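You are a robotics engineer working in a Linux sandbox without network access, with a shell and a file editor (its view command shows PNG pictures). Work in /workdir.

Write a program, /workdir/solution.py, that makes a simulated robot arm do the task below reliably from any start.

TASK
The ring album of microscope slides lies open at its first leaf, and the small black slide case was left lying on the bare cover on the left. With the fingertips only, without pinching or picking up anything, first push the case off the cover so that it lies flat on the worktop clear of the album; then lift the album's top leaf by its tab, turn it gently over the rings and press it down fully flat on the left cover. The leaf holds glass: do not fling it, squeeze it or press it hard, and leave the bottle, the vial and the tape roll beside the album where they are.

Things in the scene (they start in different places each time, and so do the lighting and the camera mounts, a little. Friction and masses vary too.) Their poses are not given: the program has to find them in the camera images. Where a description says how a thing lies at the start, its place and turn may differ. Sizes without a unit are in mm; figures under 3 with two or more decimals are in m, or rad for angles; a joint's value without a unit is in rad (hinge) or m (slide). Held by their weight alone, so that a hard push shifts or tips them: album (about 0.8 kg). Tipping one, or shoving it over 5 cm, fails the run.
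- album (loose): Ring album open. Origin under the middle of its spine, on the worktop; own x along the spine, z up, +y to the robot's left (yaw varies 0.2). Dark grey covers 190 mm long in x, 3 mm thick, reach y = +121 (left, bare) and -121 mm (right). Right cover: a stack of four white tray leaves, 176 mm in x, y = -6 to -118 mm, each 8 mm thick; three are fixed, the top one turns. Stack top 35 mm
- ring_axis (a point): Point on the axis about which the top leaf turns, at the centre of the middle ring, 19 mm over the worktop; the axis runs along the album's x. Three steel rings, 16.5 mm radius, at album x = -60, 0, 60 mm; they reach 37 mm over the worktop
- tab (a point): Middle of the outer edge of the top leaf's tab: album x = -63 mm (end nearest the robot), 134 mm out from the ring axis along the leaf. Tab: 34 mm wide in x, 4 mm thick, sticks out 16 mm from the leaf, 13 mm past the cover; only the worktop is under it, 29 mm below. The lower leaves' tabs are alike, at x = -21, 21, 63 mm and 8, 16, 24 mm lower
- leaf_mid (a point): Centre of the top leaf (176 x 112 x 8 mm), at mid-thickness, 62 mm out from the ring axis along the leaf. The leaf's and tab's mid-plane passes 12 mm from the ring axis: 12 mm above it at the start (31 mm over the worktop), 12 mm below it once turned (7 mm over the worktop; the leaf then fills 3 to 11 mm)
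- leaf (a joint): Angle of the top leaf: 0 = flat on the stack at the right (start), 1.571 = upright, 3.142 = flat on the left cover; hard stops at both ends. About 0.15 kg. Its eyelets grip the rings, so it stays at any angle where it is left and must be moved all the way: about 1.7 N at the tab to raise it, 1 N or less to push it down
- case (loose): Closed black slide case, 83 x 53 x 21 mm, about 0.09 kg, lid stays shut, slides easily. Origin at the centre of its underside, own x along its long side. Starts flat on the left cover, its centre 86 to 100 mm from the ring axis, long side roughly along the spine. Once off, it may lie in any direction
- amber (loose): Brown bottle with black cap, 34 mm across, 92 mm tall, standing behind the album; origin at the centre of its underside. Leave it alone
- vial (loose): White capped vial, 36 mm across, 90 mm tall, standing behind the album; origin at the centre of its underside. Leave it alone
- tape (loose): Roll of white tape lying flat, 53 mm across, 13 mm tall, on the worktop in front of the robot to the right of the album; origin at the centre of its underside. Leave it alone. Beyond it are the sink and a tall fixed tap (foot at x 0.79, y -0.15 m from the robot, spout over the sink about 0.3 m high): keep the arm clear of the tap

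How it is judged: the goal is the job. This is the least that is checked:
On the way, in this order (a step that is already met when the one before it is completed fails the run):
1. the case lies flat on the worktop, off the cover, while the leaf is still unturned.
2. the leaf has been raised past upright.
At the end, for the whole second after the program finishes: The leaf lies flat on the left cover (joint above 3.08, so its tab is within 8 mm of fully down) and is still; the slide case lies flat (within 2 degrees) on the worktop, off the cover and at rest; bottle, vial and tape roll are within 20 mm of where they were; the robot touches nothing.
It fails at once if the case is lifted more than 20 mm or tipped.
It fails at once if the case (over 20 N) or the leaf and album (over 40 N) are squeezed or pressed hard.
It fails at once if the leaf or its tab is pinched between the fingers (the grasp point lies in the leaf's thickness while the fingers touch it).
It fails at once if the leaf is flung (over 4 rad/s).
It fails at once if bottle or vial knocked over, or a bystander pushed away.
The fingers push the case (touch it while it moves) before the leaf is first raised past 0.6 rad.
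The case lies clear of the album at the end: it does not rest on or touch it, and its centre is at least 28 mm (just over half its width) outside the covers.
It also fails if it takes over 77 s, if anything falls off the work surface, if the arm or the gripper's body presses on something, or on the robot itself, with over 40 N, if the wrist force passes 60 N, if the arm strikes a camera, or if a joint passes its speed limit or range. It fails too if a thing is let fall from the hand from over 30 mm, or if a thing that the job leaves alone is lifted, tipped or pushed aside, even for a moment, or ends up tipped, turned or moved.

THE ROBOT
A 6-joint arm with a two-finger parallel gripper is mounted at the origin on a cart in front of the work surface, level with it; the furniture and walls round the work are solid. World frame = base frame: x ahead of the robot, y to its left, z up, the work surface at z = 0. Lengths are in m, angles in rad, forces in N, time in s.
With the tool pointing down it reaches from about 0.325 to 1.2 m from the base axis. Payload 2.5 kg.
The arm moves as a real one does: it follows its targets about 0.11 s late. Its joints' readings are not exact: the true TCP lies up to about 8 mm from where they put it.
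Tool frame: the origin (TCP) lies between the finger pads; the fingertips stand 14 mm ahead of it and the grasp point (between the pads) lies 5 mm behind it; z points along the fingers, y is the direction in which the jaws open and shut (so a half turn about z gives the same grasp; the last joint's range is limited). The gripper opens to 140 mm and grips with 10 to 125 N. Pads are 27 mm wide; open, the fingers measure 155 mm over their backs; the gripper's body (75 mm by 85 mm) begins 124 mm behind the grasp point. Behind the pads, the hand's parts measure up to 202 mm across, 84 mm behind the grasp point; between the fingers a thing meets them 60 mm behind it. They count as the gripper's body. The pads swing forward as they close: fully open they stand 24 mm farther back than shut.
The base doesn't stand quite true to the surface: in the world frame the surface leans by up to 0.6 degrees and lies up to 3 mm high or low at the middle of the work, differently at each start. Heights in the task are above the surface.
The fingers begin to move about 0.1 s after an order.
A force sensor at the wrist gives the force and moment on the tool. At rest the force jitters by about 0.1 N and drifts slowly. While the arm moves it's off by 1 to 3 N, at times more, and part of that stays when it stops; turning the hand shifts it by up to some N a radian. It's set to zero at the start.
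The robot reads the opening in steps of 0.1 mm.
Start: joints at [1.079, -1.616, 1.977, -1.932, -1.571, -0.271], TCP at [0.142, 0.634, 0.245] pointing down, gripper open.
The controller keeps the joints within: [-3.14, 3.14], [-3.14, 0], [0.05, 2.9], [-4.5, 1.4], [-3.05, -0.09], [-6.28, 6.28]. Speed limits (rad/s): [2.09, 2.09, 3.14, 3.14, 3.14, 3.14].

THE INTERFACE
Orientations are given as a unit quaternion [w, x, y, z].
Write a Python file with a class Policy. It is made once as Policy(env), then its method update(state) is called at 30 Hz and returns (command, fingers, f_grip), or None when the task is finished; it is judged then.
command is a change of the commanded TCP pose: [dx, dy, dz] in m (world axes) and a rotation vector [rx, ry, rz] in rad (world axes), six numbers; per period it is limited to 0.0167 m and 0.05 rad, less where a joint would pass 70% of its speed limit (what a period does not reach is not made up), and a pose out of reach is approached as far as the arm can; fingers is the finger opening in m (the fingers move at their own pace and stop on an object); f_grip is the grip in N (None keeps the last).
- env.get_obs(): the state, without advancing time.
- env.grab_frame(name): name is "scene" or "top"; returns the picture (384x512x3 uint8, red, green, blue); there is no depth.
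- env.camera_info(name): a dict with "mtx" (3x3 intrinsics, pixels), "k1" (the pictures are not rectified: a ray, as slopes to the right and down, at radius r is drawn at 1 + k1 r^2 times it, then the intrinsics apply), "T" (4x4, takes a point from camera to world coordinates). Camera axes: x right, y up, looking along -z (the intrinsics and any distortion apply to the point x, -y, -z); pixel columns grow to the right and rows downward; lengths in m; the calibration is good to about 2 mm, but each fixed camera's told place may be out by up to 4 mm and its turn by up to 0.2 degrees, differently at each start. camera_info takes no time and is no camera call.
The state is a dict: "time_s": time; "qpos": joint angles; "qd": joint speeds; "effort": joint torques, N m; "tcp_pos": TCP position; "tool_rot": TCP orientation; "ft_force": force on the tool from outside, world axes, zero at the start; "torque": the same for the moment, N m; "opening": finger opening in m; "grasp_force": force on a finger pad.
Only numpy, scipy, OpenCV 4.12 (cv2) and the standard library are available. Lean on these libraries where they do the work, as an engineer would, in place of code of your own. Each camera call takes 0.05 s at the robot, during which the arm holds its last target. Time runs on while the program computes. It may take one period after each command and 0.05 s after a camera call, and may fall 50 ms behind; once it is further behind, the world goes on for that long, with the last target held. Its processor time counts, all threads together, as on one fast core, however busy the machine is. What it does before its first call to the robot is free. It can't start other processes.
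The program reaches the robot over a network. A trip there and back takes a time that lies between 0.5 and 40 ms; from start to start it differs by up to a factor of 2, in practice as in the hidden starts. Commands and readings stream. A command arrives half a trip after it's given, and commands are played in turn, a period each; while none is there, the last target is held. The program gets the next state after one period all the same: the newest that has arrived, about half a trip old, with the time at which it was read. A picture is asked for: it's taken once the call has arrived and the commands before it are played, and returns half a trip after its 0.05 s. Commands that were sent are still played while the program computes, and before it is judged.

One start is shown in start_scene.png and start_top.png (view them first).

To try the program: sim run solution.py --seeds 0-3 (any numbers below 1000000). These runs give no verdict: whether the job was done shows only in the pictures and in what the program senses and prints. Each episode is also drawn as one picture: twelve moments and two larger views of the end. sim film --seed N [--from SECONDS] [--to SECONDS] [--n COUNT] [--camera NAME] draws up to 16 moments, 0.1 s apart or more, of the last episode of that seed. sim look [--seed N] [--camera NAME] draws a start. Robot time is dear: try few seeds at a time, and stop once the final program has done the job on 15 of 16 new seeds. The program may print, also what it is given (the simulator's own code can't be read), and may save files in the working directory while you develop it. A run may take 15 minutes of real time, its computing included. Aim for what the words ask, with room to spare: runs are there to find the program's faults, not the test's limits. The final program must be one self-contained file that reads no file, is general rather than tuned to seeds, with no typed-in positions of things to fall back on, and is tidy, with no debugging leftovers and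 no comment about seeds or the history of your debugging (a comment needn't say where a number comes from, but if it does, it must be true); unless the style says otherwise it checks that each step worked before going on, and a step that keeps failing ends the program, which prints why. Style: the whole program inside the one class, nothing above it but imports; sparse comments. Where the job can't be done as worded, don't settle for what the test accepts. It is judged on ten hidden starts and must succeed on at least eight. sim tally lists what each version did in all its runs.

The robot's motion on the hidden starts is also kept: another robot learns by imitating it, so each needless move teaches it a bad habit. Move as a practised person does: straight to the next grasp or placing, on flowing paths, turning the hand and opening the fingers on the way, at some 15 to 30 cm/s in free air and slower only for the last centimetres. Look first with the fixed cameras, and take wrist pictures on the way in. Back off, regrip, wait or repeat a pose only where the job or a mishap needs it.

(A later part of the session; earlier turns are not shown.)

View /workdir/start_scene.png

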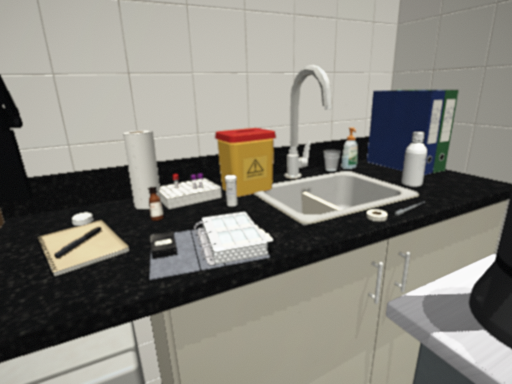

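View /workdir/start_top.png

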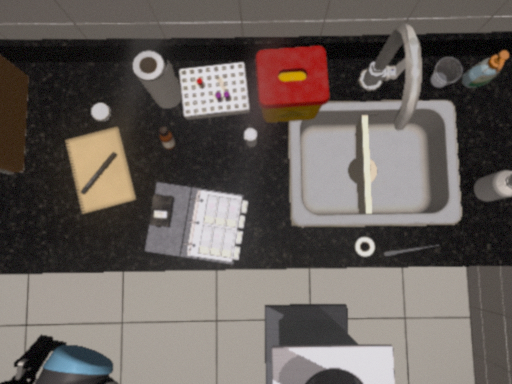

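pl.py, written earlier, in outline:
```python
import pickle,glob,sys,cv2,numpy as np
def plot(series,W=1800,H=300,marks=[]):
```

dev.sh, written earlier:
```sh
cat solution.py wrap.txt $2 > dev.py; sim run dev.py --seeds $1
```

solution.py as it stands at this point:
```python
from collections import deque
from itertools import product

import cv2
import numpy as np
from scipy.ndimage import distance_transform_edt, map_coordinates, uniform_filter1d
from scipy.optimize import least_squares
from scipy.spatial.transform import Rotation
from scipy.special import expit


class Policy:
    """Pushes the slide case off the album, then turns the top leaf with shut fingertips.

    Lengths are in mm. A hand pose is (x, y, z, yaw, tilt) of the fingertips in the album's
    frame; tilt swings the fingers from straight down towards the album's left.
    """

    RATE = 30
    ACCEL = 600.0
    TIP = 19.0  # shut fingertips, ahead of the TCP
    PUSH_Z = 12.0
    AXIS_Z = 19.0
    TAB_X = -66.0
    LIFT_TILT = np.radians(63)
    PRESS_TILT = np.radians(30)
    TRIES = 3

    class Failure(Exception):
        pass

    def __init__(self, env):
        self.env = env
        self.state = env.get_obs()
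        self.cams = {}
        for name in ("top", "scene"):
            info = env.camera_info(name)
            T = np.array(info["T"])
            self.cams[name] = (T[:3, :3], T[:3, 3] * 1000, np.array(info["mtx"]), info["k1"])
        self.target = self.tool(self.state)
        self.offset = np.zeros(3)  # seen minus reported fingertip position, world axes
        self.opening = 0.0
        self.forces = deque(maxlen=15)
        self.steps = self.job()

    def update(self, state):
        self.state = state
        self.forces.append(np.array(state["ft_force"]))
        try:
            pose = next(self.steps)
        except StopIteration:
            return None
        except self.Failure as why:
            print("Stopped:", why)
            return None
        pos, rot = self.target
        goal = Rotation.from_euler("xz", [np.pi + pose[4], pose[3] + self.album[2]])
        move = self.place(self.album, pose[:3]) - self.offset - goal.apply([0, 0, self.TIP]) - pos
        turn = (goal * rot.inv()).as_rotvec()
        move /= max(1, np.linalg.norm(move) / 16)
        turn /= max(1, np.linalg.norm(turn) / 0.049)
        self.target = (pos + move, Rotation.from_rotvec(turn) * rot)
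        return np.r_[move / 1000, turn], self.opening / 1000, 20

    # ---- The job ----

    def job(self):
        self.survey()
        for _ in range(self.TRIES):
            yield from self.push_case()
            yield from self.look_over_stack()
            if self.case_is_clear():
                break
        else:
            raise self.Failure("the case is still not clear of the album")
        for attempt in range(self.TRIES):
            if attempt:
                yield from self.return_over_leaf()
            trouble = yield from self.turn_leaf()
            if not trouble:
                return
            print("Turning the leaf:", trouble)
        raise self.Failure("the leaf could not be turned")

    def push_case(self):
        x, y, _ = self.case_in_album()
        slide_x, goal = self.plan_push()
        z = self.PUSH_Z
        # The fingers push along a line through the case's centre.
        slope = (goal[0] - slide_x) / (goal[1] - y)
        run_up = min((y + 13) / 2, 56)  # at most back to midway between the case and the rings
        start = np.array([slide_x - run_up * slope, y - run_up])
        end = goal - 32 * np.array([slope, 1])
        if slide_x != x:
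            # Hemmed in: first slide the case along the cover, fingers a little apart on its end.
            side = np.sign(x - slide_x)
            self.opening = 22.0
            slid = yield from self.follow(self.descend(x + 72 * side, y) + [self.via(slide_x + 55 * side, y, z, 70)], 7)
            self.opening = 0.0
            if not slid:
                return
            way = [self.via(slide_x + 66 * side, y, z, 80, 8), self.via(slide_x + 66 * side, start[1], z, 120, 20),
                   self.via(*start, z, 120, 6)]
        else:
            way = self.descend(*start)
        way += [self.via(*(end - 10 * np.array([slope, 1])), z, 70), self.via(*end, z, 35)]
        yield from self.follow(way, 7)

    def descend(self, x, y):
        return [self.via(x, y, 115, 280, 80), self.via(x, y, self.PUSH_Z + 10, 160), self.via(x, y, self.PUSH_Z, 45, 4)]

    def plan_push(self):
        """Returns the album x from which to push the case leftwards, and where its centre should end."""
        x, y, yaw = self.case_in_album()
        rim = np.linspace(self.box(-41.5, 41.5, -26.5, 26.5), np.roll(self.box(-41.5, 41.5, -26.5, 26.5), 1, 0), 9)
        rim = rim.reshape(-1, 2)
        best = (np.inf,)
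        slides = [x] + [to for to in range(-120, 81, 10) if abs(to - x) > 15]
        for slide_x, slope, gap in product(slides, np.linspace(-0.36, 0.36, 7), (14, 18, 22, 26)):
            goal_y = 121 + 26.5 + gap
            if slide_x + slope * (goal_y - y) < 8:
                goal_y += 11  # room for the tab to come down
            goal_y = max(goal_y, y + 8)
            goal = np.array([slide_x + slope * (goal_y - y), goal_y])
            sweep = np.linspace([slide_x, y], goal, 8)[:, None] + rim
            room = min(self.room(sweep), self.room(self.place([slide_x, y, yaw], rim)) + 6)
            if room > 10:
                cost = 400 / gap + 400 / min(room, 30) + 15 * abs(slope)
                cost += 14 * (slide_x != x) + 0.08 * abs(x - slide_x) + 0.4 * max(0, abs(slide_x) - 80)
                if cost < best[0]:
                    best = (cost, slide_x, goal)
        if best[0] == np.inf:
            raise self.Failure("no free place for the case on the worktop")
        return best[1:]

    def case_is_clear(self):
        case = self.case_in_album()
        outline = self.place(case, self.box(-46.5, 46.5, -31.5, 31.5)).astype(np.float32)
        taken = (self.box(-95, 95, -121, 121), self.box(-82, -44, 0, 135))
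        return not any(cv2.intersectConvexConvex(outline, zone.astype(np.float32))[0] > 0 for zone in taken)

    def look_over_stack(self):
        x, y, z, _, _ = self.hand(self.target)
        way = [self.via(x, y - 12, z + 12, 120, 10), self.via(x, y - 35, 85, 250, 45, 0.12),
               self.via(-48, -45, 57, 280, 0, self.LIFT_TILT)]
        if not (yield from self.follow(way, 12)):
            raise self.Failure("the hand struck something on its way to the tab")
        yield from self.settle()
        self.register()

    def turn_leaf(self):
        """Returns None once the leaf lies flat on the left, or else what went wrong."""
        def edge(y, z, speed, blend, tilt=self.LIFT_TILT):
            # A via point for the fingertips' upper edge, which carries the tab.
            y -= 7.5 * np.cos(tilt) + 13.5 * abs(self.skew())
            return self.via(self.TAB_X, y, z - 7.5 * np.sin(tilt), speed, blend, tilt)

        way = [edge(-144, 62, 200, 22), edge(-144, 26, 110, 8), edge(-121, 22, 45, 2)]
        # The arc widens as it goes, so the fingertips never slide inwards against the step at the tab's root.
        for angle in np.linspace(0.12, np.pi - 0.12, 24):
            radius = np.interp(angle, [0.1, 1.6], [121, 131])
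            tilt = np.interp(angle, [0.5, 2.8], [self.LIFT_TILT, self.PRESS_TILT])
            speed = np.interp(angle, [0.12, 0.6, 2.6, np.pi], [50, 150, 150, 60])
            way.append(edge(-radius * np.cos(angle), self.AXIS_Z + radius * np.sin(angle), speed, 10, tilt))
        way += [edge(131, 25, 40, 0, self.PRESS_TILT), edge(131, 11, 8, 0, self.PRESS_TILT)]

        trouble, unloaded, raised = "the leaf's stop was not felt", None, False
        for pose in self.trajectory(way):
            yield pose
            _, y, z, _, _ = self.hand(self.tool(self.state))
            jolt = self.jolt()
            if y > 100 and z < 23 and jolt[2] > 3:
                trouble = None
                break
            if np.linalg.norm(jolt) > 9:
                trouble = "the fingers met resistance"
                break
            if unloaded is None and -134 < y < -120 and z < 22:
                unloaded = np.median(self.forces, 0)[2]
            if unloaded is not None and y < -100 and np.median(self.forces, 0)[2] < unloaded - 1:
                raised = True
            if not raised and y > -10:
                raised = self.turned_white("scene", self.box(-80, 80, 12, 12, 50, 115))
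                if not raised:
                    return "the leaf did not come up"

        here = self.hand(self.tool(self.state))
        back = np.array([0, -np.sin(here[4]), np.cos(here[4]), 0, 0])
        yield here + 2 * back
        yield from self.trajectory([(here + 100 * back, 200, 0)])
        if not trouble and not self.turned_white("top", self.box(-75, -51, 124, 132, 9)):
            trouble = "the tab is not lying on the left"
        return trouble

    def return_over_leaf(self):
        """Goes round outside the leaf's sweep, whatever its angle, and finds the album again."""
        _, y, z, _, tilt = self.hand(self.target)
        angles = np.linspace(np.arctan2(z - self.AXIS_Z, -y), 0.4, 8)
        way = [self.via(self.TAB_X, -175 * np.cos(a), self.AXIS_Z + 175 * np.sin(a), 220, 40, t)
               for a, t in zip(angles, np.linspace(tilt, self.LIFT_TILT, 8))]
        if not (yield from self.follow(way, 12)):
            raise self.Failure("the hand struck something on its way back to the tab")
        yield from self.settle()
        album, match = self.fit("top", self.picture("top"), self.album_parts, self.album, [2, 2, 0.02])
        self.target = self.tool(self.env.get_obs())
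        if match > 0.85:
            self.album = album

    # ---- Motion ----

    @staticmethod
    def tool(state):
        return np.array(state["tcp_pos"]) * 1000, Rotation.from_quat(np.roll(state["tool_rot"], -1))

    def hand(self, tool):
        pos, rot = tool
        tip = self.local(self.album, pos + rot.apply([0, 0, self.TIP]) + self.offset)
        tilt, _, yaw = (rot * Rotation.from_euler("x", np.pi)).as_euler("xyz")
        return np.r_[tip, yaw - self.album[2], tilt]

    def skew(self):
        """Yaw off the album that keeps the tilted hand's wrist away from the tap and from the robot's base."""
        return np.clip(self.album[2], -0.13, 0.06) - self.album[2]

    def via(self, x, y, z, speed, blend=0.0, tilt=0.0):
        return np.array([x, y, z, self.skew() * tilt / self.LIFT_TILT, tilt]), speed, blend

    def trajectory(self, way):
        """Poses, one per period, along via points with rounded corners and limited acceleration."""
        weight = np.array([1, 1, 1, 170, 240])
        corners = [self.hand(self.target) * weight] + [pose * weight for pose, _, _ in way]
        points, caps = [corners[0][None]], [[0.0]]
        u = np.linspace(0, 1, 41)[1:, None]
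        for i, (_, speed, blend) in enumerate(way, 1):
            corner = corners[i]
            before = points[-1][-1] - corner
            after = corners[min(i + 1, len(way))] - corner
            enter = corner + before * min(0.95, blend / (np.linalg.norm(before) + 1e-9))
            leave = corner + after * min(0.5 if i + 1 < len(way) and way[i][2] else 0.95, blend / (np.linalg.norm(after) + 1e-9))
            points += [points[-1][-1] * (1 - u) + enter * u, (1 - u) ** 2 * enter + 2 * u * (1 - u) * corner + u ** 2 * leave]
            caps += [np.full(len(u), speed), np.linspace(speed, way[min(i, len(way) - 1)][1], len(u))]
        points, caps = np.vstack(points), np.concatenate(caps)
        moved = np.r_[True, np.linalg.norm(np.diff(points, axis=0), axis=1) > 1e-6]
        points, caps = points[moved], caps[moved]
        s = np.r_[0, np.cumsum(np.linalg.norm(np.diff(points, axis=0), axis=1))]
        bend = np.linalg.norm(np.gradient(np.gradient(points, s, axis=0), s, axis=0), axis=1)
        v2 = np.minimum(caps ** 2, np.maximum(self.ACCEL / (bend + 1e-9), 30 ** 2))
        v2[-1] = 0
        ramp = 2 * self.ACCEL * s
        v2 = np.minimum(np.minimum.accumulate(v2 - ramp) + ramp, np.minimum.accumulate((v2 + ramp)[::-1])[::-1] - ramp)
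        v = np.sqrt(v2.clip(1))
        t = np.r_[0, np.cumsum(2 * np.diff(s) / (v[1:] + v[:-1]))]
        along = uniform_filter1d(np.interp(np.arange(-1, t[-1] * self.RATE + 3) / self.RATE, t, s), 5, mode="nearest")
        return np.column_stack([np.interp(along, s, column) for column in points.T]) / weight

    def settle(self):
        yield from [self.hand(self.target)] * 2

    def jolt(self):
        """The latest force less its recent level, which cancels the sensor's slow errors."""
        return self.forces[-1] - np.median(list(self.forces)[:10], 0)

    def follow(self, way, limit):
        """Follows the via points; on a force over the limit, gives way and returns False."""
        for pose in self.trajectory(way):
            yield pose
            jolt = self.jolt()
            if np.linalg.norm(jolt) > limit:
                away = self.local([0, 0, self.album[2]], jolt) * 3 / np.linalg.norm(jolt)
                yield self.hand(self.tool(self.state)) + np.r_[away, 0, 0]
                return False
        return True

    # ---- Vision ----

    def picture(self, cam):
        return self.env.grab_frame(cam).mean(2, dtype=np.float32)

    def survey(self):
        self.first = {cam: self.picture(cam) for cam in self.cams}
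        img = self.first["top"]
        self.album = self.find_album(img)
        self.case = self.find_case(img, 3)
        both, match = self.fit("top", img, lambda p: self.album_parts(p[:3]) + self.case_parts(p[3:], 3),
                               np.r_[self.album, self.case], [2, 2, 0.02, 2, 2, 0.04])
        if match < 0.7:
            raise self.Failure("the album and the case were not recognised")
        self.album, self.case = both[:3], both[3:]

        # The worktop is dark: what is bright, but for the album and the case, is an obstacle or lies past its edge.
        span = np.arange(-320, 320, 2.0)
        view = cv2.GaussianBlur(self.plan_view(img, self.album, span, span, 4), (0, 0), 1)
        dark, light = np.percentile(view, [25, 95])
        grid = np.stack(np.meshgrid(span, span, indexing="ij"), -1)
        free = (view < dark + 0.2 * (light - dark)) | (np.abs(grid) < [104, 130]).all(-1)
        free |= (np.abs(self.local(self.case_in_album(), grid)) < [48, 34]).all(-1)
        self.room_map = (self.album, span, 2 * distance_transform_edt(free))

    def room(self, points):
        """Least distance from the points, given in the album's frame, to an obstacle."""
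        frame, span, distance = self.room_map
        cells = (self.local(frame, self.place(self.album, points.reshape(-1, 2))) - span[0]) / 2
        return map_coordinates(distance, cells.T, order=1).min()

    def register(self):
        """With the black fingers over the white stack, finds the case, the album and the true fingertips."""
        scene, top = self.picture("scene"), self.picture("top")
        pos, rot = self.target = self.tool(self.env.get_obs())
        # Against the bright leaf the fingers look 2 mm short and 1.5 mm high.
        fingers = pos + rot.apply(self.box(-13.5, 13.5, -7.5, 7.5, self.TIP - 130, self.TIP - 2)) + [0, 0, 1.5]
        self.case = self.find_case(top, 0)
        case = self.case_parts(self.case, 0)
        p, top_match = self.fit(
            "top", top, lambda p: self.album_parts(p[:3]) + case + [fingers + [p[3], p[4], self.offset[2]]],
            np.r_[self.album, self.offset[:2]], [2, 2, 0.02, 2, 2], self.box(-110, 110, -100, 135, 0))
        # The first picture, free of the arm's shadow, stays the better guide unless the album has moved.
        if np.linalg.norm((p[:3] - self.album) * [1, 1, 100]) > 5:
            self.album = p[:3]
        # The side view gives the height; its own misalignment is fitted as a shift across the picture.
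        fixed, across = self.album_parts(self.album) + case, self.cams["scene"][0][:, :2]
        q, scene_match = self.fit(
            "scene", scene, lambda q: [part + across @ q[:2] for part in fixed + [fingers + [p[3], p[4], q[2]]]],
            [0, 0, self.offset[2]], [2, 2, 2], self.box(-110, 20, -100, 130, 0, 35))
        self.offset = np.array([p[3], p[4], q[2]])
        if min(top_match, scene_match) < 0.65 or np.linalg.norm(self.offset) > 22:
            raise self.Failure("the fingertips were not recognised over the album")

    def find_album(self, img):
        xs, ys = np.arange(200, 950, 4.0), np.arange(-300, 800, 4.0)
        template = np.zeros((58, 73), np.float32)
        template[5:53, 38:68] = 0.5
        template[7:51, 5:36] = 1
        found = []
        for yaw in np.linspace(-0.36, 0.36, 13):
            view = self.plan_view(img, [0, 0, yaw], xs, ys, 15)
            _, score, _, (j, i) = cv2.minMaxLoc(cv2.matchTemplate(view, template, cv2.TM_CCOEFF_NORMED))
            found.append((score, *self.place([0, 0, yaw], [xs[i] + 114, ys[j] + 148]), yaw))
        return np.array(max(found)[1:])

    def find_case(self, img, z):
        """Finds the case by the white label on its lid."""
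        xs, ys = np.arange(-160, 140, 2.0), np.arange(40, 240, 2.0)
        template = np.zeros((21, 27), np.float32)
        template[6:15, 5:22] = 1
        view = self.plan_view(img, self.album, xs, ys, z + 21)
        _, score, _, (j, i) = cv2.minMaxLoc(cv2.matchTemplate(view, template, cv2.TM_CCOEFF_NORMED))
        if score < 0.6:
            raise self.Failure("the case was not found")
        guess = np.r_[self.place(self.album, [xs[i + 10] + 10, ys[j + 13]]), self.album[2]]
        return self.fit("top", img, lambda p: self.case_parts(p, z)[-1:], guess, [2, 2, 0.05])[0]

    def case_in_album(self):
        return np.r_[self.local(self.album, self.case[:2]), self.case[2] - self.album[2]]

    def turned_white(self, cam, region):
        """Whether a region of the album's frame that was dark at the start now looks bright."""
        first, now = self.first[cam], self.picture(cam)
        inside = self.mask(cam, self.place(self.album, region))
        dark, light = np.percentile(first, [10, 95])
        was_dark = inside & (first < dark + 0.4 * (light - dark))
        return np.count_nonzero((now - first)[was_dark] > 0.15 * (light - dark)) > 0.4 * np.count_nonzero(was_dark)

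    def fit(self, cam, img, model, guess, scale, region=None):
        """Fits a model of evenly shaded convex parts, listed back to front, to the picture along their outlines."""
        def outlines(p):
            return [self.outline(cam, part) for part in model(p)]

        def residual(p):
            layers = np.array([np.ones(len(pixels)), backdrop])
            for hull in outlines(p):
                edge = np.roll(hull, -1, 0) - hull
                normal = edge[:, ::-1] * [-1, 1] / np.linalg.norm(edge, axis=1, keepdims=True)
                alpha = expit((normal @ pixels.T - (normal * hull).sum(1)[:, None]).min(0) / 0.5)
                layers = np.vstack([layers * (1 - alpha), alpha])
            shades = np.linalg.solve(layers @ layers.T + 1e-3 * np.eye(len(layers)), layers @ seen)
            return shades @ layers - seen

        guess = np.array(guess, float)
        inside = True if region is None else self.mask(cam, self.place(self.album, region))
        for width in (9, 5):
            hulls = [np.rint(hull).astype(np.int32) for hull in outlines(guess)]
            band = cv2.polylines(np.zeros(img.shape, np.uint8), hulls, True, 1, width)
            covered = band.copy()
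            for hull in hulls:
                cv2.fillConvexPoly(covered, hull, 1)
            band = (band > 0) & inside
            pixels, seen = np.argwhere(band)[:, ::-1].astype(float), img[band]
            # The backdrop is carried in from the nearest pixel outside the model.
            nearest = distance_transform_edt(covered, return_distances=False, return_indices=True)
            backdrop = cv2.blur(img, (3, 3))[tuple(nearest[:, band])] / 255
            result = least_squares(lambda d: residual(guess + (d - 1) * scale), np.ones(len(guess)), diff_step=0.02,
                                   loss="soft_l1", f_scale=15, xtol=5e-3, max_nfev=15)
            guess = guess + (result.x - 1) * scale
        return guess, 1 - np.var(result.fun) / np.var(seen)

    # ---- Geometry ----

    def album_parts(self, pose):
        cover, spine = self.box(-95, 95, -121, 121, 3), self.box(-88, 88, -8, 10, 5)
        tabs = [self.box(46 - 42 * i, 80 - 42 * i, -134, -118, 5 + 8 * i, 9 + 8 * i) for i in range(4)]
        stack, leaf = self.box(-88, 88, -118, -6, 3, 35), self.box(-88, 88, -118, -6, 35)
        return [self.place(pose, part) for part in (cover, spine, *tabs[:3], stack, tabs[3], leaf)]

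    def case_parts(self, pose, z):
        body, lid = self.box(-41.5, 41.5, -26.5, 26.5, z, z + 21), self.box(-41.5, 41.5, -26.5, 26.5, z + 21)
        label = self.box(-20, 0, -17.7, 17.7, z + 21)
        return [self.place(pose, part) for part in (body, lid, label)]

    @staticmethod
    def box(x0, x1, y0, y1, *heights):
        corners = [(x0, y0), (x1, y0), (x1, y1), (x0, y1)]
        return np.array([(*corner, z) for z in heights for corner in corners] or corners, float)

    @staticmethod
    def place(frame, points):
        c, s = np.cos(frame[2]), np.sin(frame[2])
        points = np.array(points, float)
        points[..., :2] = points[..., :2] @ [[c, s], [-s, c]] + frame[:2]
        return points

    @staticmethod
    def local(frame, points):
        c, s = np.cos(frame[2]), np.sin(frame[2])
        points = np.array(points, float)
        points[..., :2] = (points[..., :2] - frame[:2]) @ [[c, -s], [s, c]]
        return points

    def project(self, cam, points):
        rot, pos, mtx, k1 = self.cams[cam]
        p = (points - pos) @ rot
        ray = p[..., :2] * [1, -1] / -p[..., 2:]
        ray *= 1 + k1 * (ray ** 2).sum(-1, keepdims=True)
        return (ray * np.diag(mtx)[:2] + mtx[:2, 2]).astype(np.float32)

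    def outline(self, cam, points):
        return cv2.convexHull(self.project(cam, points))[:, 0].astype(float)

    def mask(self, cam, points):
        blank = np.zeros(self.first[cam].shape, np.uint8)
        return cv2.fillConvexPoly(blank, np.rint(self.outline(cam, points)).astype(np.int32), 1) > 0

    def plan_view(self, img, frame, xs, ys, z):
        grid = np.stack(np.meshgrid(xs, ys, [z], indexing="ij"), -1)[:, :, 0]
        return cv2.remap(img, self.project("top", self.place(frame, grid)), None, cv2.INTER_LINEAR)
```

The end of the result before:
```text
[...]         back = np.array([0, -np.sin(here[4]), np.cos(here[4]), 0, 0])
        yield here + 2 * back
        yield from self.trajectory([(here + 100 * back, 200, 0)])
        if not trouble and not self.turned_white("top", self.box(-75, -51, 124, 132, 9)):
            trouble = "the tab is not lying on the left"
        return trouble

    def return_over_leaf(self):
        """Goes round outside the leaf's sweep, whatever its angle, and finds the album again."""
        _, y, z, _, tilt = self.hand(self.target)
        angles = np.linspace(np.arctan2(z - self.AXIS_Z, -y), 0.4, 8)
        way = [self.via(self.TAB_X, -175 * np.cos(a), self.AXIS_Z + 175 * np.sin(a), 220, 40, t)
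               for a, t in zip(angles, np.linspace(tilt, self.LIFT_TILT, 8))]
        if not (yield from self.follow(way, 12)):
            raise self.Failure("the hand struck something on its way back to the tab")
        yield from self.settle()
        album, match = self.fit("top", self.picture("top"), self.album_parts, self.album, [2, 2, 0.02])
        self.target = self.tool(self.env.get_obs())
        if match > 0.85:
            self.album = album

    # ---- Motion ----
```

```bash
cd /workdir; python3 - <<'E'
from pl import *
np.set_printoptions(precision=1,suppress=True)
L=load(sorted(glob.glob('d/e*.pkl'))[-1])['log']
k=[i for i,l in enumerate(L) if l[3]['ft_force'][2]>3.5]
for i,l in enumerate(L):
    if any(abs(i-j)<4 for j in k):print(i,l[1][:3],l[2][:3],l[3]['ft_force'])
E
```

```text
247 [ -43.1 -148.3    0.4] [ -43.  -148.3    1.9] [-0.1  0.5  0.1]
248 [ -43.1 -148.3    0.1] [ -43.1 -148.3    1.6] [0.  0.5 0.1]
249 [ -43.1 -148.3   -0.1] [ -43.  -148.3    1.3] [-0.5  0.5  0.1]
250 [ -44.3 -148.3    3.8] [ -43.  -148.3    1.1] [-9.6  1.2 19.6]
251 [ -44.3 -148.3    3.9] [ -42.9 -148.3    1. ] [-19.8   2.7  40.7]
252 [ -44.2 -148.3    3.6] [ -42.9 -148.3    0.9] [-27.9   3.3  56. ]
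253 [ -44.2 -148.3    3.6] [ -43.  -148.3    1.2] [-6.7  2.3 11.1]
254 [ -44.2 -148.3    3.6] [ -43.5 -148.3    1.9] [0.1 0.6 0.3]
255 [ -44.1 -148.3    3.6] [ -43.9 -148.3    2.6] [-0.6  0.2  0.6]
256 [ -44.  -148.3    3.5] [ -44.  -148.3    3.2] [-0.2  0.4  0.5]
305 [ -32.2 -147.3    0.9] [ -33.6 -147.4    1.2] [-0.4  0.4  0.3]
306 [ -31.9 -147.3    0.9] [ -33.3 -147.4    1.2] [-0.2  0.2  0.2]
307 [ -31.7 -147.3    0.8] [ -33.1 -147.4    1.1] [-0.6  0.1  0.2]
308 [ -34.5 -147.5    3.6] [ -32.8 -147.4    1.1] [-11.6   0.5  17.4]
309 [ -34.5 -147.5    3.6] [ -32.7 -147.4    1.1] [-19.5   1.3  30.3]
```

```bash
cd /workdir; python3 - <<'E'
s=open('solution.py').read()
a="""                yield self.hand(self.tool(self.state)) + np.r_[away, 0, 0]
"""
assert a in s
s=s.replace(a,"""                yield from [self.hand(self.tool(self.state)) + np.r_[away, 0, 0]] * 8
                self.forces.clear()
                yield self.hand(self.target)
""")
open('solution.py','w').write(s)
E
cat > rim.txt <<'E'
    def job(s):
        s.survey();s.tag='rim';T=s.LIFT_TILT
        x,y=s.local(s.album,(440,94));yield from s.follow([s.via(x,y,100,250,30,T),s.via(x,y,25,120,0,T)],12)
        for w in((440,94),(495,94)):
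            x,y=s.local(s.album,w)
            yield from s.follow([s.via(*s.hand(s.target)[:2],25,50,3,T),s.via(x,y,25,100,3,T),s.via(x,y,19,40,0,T)],12)
            ok=yield from s.follow([s.via(x,y,0,6,0,T)],3)
            print(w,s.hand(s.tool(s.state))[2],ok)
E
sh dev.sh 25 rim.txt
```

```text
seed 25: ran (11.92 s, 0.23 s of it while the program computed)
  peaks (forces smoothed over 0.04 s; joint_speed as a share of its limit): {'wrist_N': 8.63, 'joint_speed': 0.39}
  printed:
    (440, 94) 10.068010972795804 False
    (495, 94) 14.061660286518128 False
    end (array([-1.26, -1.18,  0.38]), np.float64(0.91))
seed 25 drawn, picture: /workdir/pics/film_33_25.png
1 run
```

```bash
cd /workdir; python3 - <<'E'
from pl import *
for f in sorted(glob.glob('d/e*.pkl'))[1:-2]:
    L=load(f)['log']
    if len(L)<50:continue
    F=np.array([l[3]['ft_force'] for l in L]);m={}
    for i in range(15,len(L)): m[L[i][0]]=max(m.get(L[i][0],0),round(float(np.linalg.norm(F[i]-np.median(F[i-14:i-4],0))),1))
    print(m)
s=open('solution.py').read()
def R(a,b):
    global s
    assert s.count(a)==1,a
    s=s.replace(a,b)
R("""            leave = corner + after * min(0.5 if i + 1 < len(way) and way[i][2] else 0.95, blend / (np.linalg.norm(after) + 1e-9))
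            points += [points[-1][-1] * (1 - u) + enter * u, (1 - u) ** 2 * enter + 2 * u * (1 - u) * corner + u ** 2 * leave]
            caps += [np.full(len(u), speed), np.linspace(speed, way[min(i, len(way) - 1)][1], len(u))]
""","""            _, next_speed, next_blend = way[min(i, len(way) - 1)]
            leave = corner + after * min(0.5 if next_blend else 0.95, blend / (np.linalg.norm(after) + 1e-9))
            points.append((1 - u) * points[-1][-1] + u * enter)
            points.append((1 - u) ** 2 * enter + 2 * u * (1 - u) * corner + u ** 2 * leave)
            caps += [np.full(len(u), speed), np.linspace(speed, next_speed, len(u))]
""")
R("""        v2 = np.minimum(np.minimum.accumulate(v2 - ramp) + ramp, np.minimum.accumulate((v2 + ramp)[::-1])[::-1] - ramp)
        v = np.sqrt(v2.clip(1))
""","""        speeding_up = np.minimum.accumulate(v2 - ramp) + ramp
        braking = np.minimum.accumulate((v2 + ramp)[::-1])[::-1] - ramp
        v = np.sqrt(np.minimum(speeding_up, braking).clip(1))
""")
R("""        rim = np.linspace(self.box(-41.5, 41.5, -26.5, 26.5), np.roll(self.box(-41.5, 41.5, -26.5, 26.5), 1, 0), 9)
        rim = rim.reshape(-1, 2)
""","""        corners = self.box(-41.5, 41.5, -26.5, 26.5)
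        rim = np.linspace(corners, np.roll(corners, 1, 0), 9).reshape(-1, 2)
""")
R("""            slid = yield from self.follow(self.descend(x + 72 * side, y) + [self.via(slide_x + 55 * side, y, z, 70)], 7)
""","""            way = self.descend(x + 72 * side, y) + [self.via(slide_x + 55 * side, y, z, 70)]
            slid = yield from self.follow(way)
""")
R("yield from self.follow(way, 7)","yield from self.follow(way)")
s=s.replace("self.follow(way, 12)","self.follow(way)")
R("def follow(self, way, limit):","def follow(self, way):")
R("on a force over the limit,","on a knock,")
R("np.linalg.norm(jolt) > limit","np.linalg.norm(jolt) > self.KNOCK")
R("np.linalg.norm(jolt) > 9","np.linalg.norm(jolt) > self.KNOCK")
R("    TRIES = 3\n","    KNOCK = 9.0  # N\n    TRIES = 3\n")
open('solution.py','w').write(s)
E
cat solution.py | sed -n 65,135p; sim run solution.py --seeds 100-107
```

```text
{'push': 2.5, 'look': 3.6, 'turn': 2.7, 'up': 8.6}
{'push': 3.5, 'look': 3.0, 'turn': 4.1, 'up': 9.2}
{'push': 3.6, 'look': 3.2, 'cal': 16.2}
{'push': 3.0, 'look': 3.1, 'cal': 13.9}
{'push': 3.7, 'look': 3.6, 'cal': 11.9}
{'push': 3.8, 'look': 3.2, 'cal': 12.0}
{'push': 3.0, 'look': 2.4, 'turn': 4.5, 'up': 8.0}
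{'push': 3.0, 'look': 4.2, 'turn': 2.9, 'up': 7.1}
{'push': 3.9, 'look': 2.1, 'turn': 3.3, 'up': 6.9}
{'push': 3.0, 'look': 3.0, 'turn': 7.8, 'up': 7.4}
{'push': 3.3, 'look': 3.5, 'turn': 3.1, 'up': 12.0}
{'push': 3.4, 'look': 2.7, 'turn': 3.0, 'up': 10.7}
{'push': 3.0, 'look': 3.5, 'turn': 2.5, 'up': 9.4}
{'push': 3.9, 'look': 3.5, 'turn': 6.8, 'up': 9.7}

    # ---- The job ----

    def job(self):
        self.survey()
        for _ in range(self.TRIES):
            yield from self.push_case()
            yield from self.look_over_stack()
            if self.case_is_clear():
                break
        else:
            raise self.Failure("the case is still not clear of the album")
        for attempt in range(self.TRIES):
            if attempt:
                yield from self.return_over_leaf()
            trouble = yield from self.turn_leaf()
            if not trouble:
                return
            print("Turning the leaf:", trouble)
        raise self.Failure("the leaf could not be turned")

    def push_case(self):
        x, y, _ = self.case_in_album()
        slide_x, goal = self.plan_push()
        z = self.PUSH_Z
        # The fingers push along a line through the case's centre.
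        slope = (goal[0] - slide_x) / (goal[1] - y)
        run_up = min((y + 13) / 2, 56)  # at most back to midway between the case and the rings
        start = np.array([slide_x - run_up * slope, y - run_up])
        end = goal - 32 * np.array([slope, 1])
        if slide_x != x:
            # Hemmed in: first slide the case along the cover, fingers a little apart on its end.
            side = np.sign(x - slide_x)
            self.opening = 22.0
            way = self.descend(x + 72 * side, y) + [self.via(slide_x + 55 * side, y, z, 70)]
            slid = yield from self.follow(way)
            self.opening = 0.0
            if not slid:
                return
            way = [self.via(slide_x + 66 * side, y, z, 80, 8), self.via(slide_x + 66 * side, start[1], z, 120, 20),
                   self.via(*start, z, 120, 6)]
        else:
            way = self.descend(*start)
        way += [self.via(*(end - 10 * np.array([slope, 1])), z, 70), self.via(*end, z, 35)]
        yield from self.follow(way)

    def descend(self, x, y):
        return [self.via(x, y, 115, 280, 80), self.via(x, y, self.PUSH_Z + 10, 160), self.via(x, y, self.PUSH_Z, 45, 4)]

    def plan_push(self):
        """Returns the album x from which to push the case leftwards, and where its centre should end."""
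        x, y, yaw = self.case_in_album()
        corners = self.box(-41.5, 41.5, -26.5, 26.5)
        rim = np.linspace(corners, np.roll(corners, 1, 0), 9).reshape(-1, 2)
        best = (np.inf,)
        slides = [x] + [to for to in range(-120, 81, 10) if abs(to - x) > 15]
        for slide_x, slope, gap in product(slides, np.linspace(-0.36, 0.36, 7), (14, 18, 22, 26)):
            goal_y = 121 + 26.5 + gap
            if slide_x + slope * (goal_y - y) < 8:
                goal_y += 11  # room for the tab to come down
            goal_y = max(goal_y, y + 8)
            goal = np.array([slide_x + slope * (goal_y - y), goal_y])
            sweep = np.linspace([slide_x, y], goal, 8)[:, None] + rim
            room = min(self.room(sweep), self.room(self.place([slide_x, y, yaw], rim)) + 6)
            if room > 10:
                cost = 400 / gap + 400 / min(room, 30) + 15 * abs(slope)
                cost += 14 * (slide_x != x) + 0.08 * abs(x - slide_x) + 0.4 * max(0, abs(slide_x) - 80)
                if cost < best[0]:
                    best = (cost, slide_x, goal)
        if best[0] == np.inf:
            raise self.Failure("no free place for the case on the worktop")
seed 100: ran (15.82 s, 0.4 s of it while the program computed)
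  peaks (forces smoothed over 0.04 s; joint_speed as a share of its limit): {'wrist_N': 10.38, 'joint_speed': 0.5}
seed 101: ran (15.5 s, 0.33 s of it while the program computed)
  peaks (forces smoothed over 0.04 s; joint_speed as a share of its limit): {'wrist_N': 7.94, 'joint_speed': 0.52}
seed 102: ran (15.94 s, 0.48 s of it while the program computed)
  peaks (forces smoothed over 0.04 s; joint_speed as a share of its limit): {'wrist_N': 9.45, 'joint_speed': 0.51}
seed 103: ran (18.5 s, 0.47 s of it while the program computed)
  peaks (forces smoothed over 0.04 s; joint_speed as a share of its limit): {'wrist_N': 8.01, 'joint_speed': 0.47}
seed 104: ran (15.5 s, 0.34 s of it while the program computed)
  peaks (forces smoothed over 0.04 s; joint_speed as a share of its limit): {'wrist_N': 8.68, 'joint_speed': 0.53}
seed 105: ran (16.06 s, 0.48 s of it while the program computed)
  peaks (forces smoothed over 0.04 s; joint_speed as a share of its limit): {'wrist_N': 8.31, 'joint_speed': 0.44}
seed 106: ran (15.93 s, 0.43 s of it while the program computed)
  peaks (forces smoothed over 0.04 s; joint_speed as a share of its limit): {'wrist_N': 8.86, 'joint_speed': 0.47}
seed 107: ran (15.79 s, 0.4 s of it while the program computed)
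  peaks (forces smoothed over 0.04 s; joint_speed as a share of its limit): {'wrist_N': 10.54, 'joint_speed': 0.5}
seed 100 drawn, picture: /workdir/pics/film_41_100.png
seed 101 drawn, picture: /workdir/pics/film_41_101.png
seed 102 drawn, picture: /workdir/pics/film_41_102.png
seed 103 drawn, picture: /workdir/pics/film_41_103.png
seed 104 drawn, picture: /workdir/pics/film_41_104.png
seed 105 drawn, picture: /workdir/pics/film_41_105.png
seed 106 drawn, picture: /workdir/pics/film_41_106.png
seed 107 drawn, picture: /workdir/pics/film_41_107.png
8 run
```

```bash
cd /workdir; cat > ends.py <<'E'
import cv2,glob,sys,numpy as np
O=[]
for s in range(int(sys.argv[1]),int(sys.argv[1])+8):
    im=cv2.imread(sorted(glob.glob('pics/film_*_%d.png'%s))[-1]);o=np.hstack([im[795:1015,70:450],im[835:1055,630:1100]])
    o=(255*(cv2.resize(o,None,fx=1.15,fy=1.15,interpolation=cv2.INTER_CUBIC)/255)**.7).astype('u1');cv2.putText(o,str(s),(5,20),0,.7,(0,255,255),2);O.append(o)
cv2.imwrite('a.png',np.vstack([np.hstack(O[i:i+2]) for i in range(0,8,2)]))
E
python3 ends.py 100
```

View /workdir/a.png

View /workdir/pics/film_41_103.png

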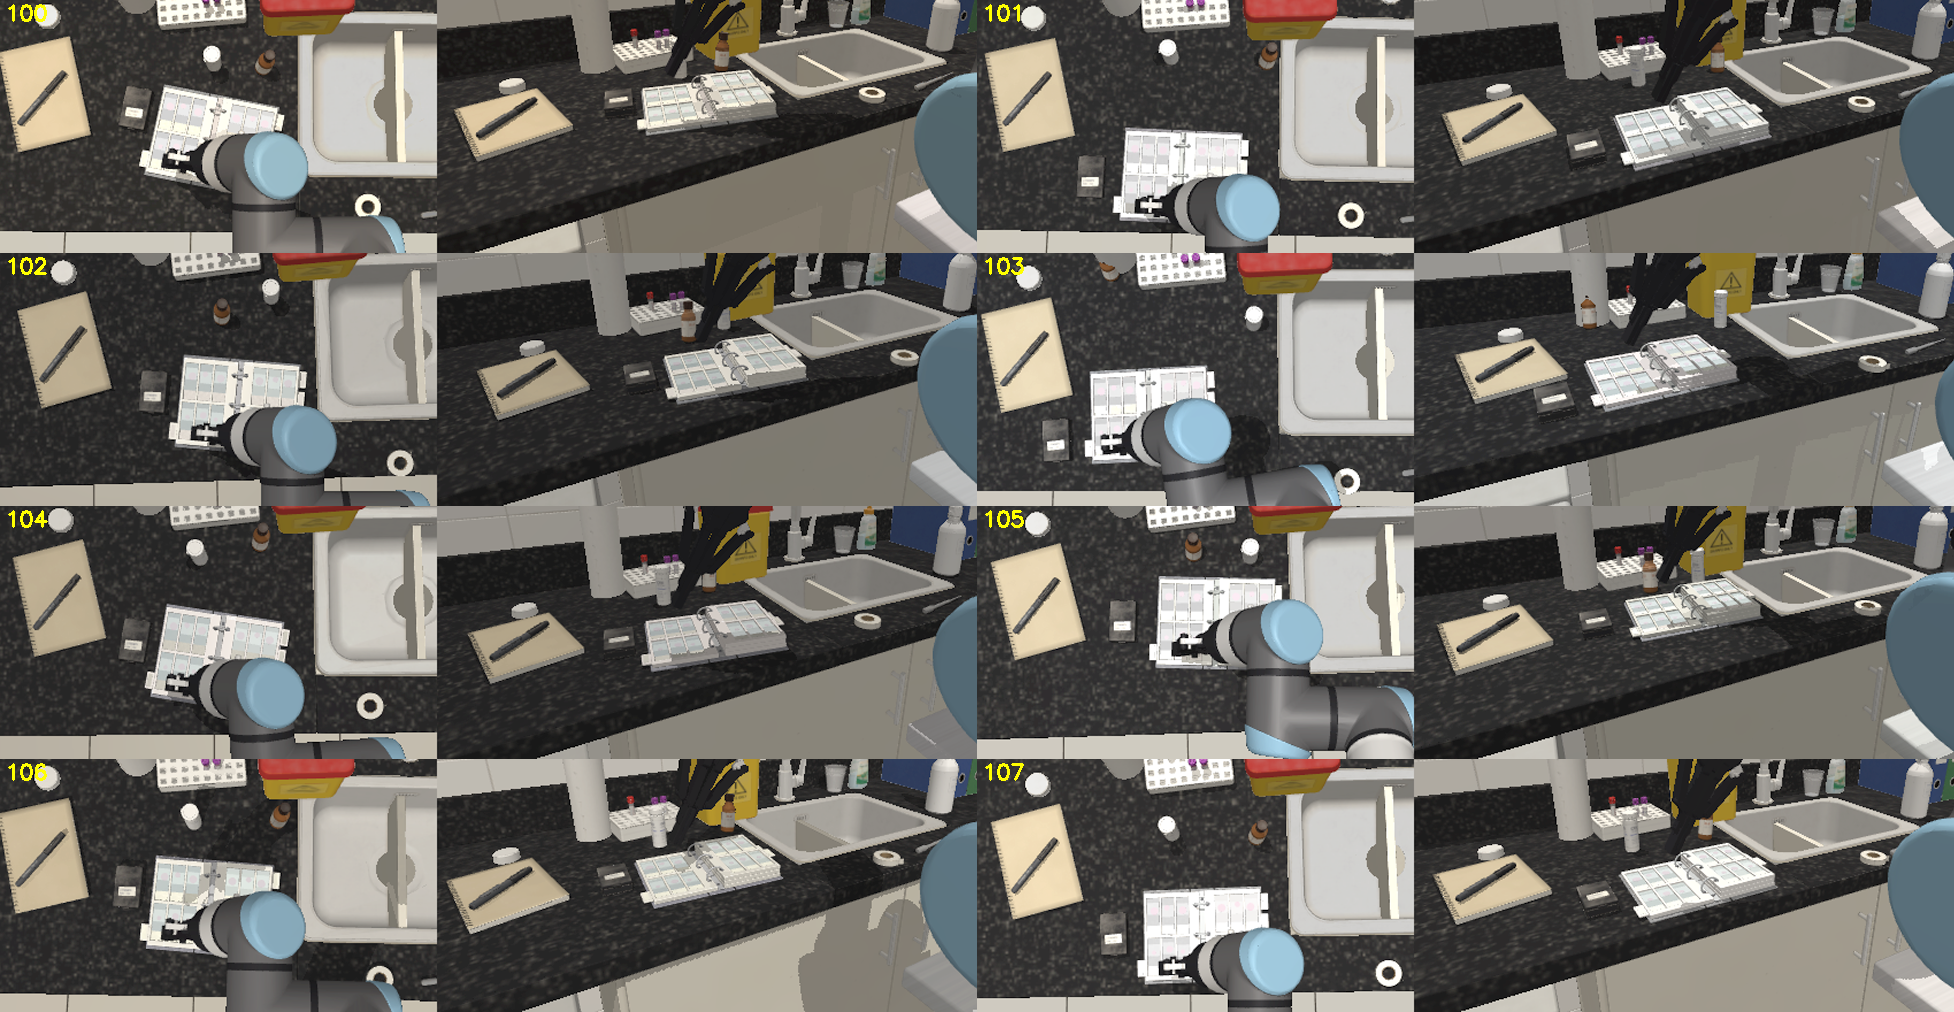

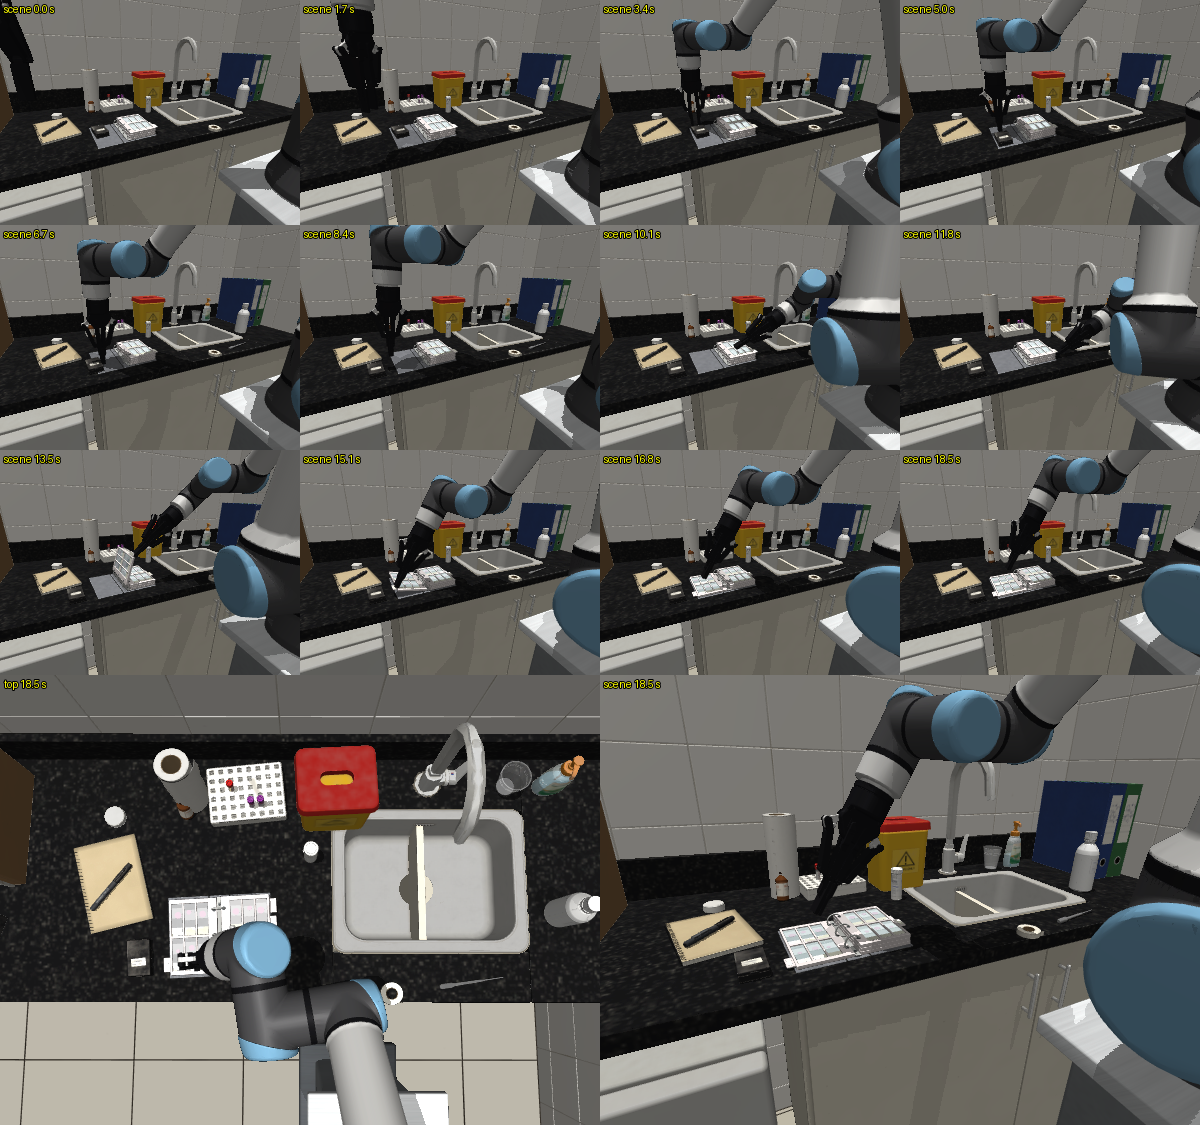

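```bash
cd /workdir; sim run solution.py --seeds 108-115 | grep -v drawn; python3 ends.py 108; sim tally | tail -8
```

View /workdir/a.png

```text
seed 108: ran (15.87 s, 0.42 s of it while the program computed)
  peaks (forces smoothed over 0.04 s; joint_speed as a share of its limit): {'wrist_N': 9.46, 'joint_speed': 0.43}
seed 109: ran (15.91 s, 0.48 s of it while the program computed)
  peaks (forces smoothed over 0.04 s; joint_speed as a share of its limit): {'wrist_N': 8.47, 'joint_speed': 0.53}
seed 110: ran (16.18 s, 0.44 s of it while the program computed)
  peaks (forces smoothed over 0.04 s; joint_speed as a share of its limit): {'wrist_N': 9.53, 'joint_speed': 0.45}
seed 111: ran (19.43 s, 0.51 s of it while the program computed)
  peaks (forces smoothed over 0.04 s; joint_speed as a share of its limit): {'wrist_N': 7.56, 'joint_speed': 0.44}
seed 112: ran (15.93 s, 0.28 s of it while the program computed)
  peaks (forces smoothed over 0.04 s; joint_speed as a share of its limit): {'wrist_N': 10.21, 'joint_speed': 0.57}
seed 113: ran (15.42 s, 0.28 s of it while the program computed)
  peaks (forces smoothed over 0.04 s; joint_speed as a share of its limit): {'wrist_N': 8.49, 'joint_speed': 0.49}
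seed 114: ran (15.77 s, 0.45 s of it while the program computed)
  peaks (forces smoothed over 0.04 s; joint_speed as a share of its limit): {'wrist_N': 8.66, 'joint_speed': 0.5}
seed 115: ran (15.73 s, 0.4 s of it while the program computed)
  peaks (forces smoothed over 0.04 s; joint_speed as a share of its limit): {'wrist_N': 9.96, 'joint_speed': 0.5}
8 run
version 6, dev.py: 2 runs, on seeds 0-1; peak wrist force 8 N, highest fall 0 mm, largest shift of a thing to be left alone 6 mm
version 7, dev.py: 4 runs, on seeds 3,5-7; peak wrist force 13 N, highest fall 0 mm, largest shift of a thing to be left alone 6 mm
version 8, dev.py: 6 runs, on seeds 20-25; peak wrist force 10 N, highest fall 0 mm, largest shift of a thing to be left alone 6 mm
version 9, dev.py: 2 runs, on seeds 21,25; peak wrist force 9 N, highest fall 0 mm, largest shift of a thing to be left alone 6 mm
version 10, dev.py: 1 runs, on seeds 7; peak wrist force 8 N, highest fall 0 mm, largest shift of a thing to be left alone 5 mm
version 11, dev.py: 1 runs, on seeds 25; peak wrist force 50 N, highest fall 0 mm, largest shift of a thing to be left alone 6 mm
version 12, dev.py: 1 runs, on seeds 25; peak wrist force 9 N, highest fall 0 mm, largest shift of a thing to be left alone 6 mm
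version 13, solution.py as it stands: 16 runs, on seeds 100-115; peak wrist force 10 N, highest fall 0 mm, largest shift of a thing to be left alone 6 mm
```

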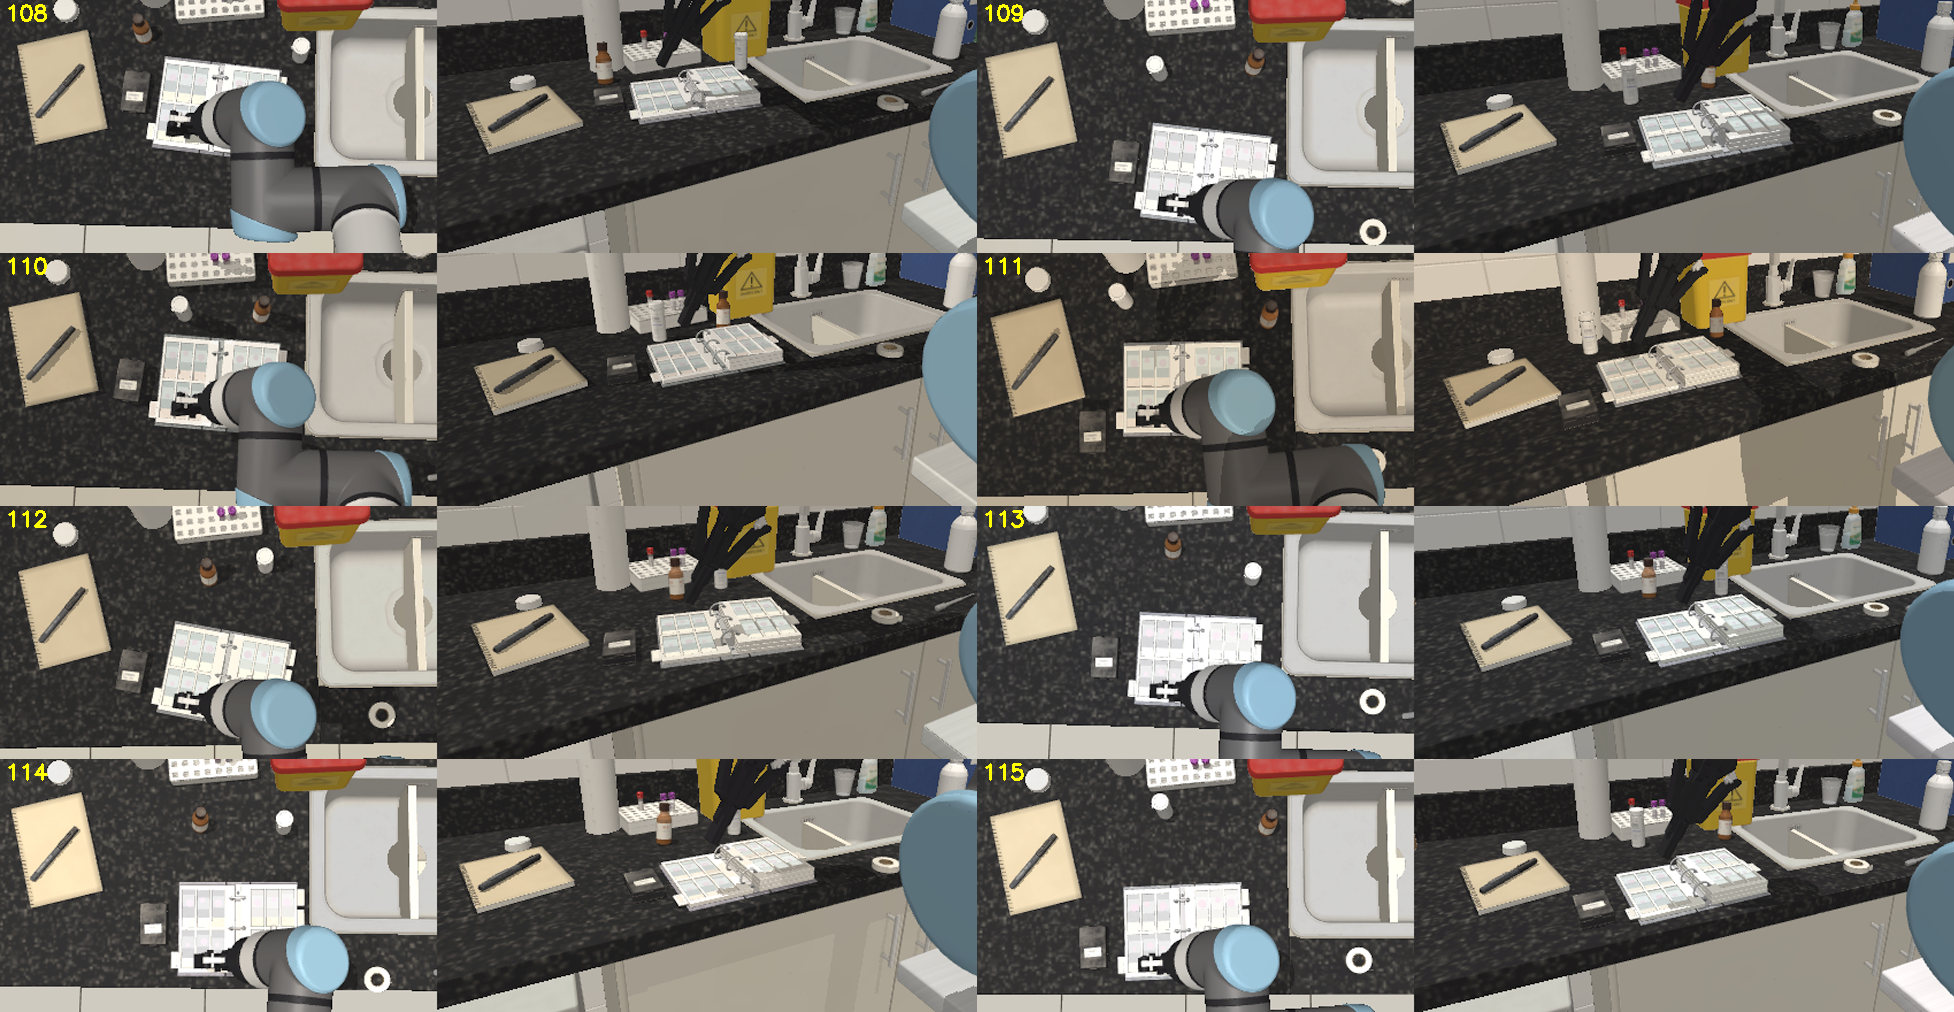

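```bash
cd /workdir; sim tally | head -8; grep -n -i "seed\|open(\|pickle" solution.py
```

```text
versions 1-1: 2 runs
version 2, grab.py: 10 runs, on seeds 2-11; peak wrist force 0 N, highest fall 0 mm, largest shift of a thing to be left alone 6 mm
version 3, exp.py: 1 runs, on seeds 2; peak wrist force 61 N, highest fall 0 mm, largest shift of a thing to be left alone 6 mm
version 4, exp.py: 2 runs, on seeds 0-1; peak wrist force 61 N, highest fall 0 mm, largest shift of a thing to be left alone 6 mm
version 5, exp.py: 1 runs, on seeds 1; peak wrist force 37 N, highest fall 0 mm, largest shift of a thing to be left alone 6 mm
version 6, dev.py: 2 runs, on seeds 0-1; peak wrist force 8 N, highest fall 0 mm, largest shift of a thing to be left alone 6 mm
version 7, dev.py: 4 runs, on seeds 3,5-7; peak wrist force 13 N, highest fall 0 mm, largest shift of a thing to be left alone 6 mm
version 8, dev.py: 6 runs, on seeds 20-25; peak wrist force 10 N, highest fall 0 mm, largest shift of a thing to be left alone 6 mm
```

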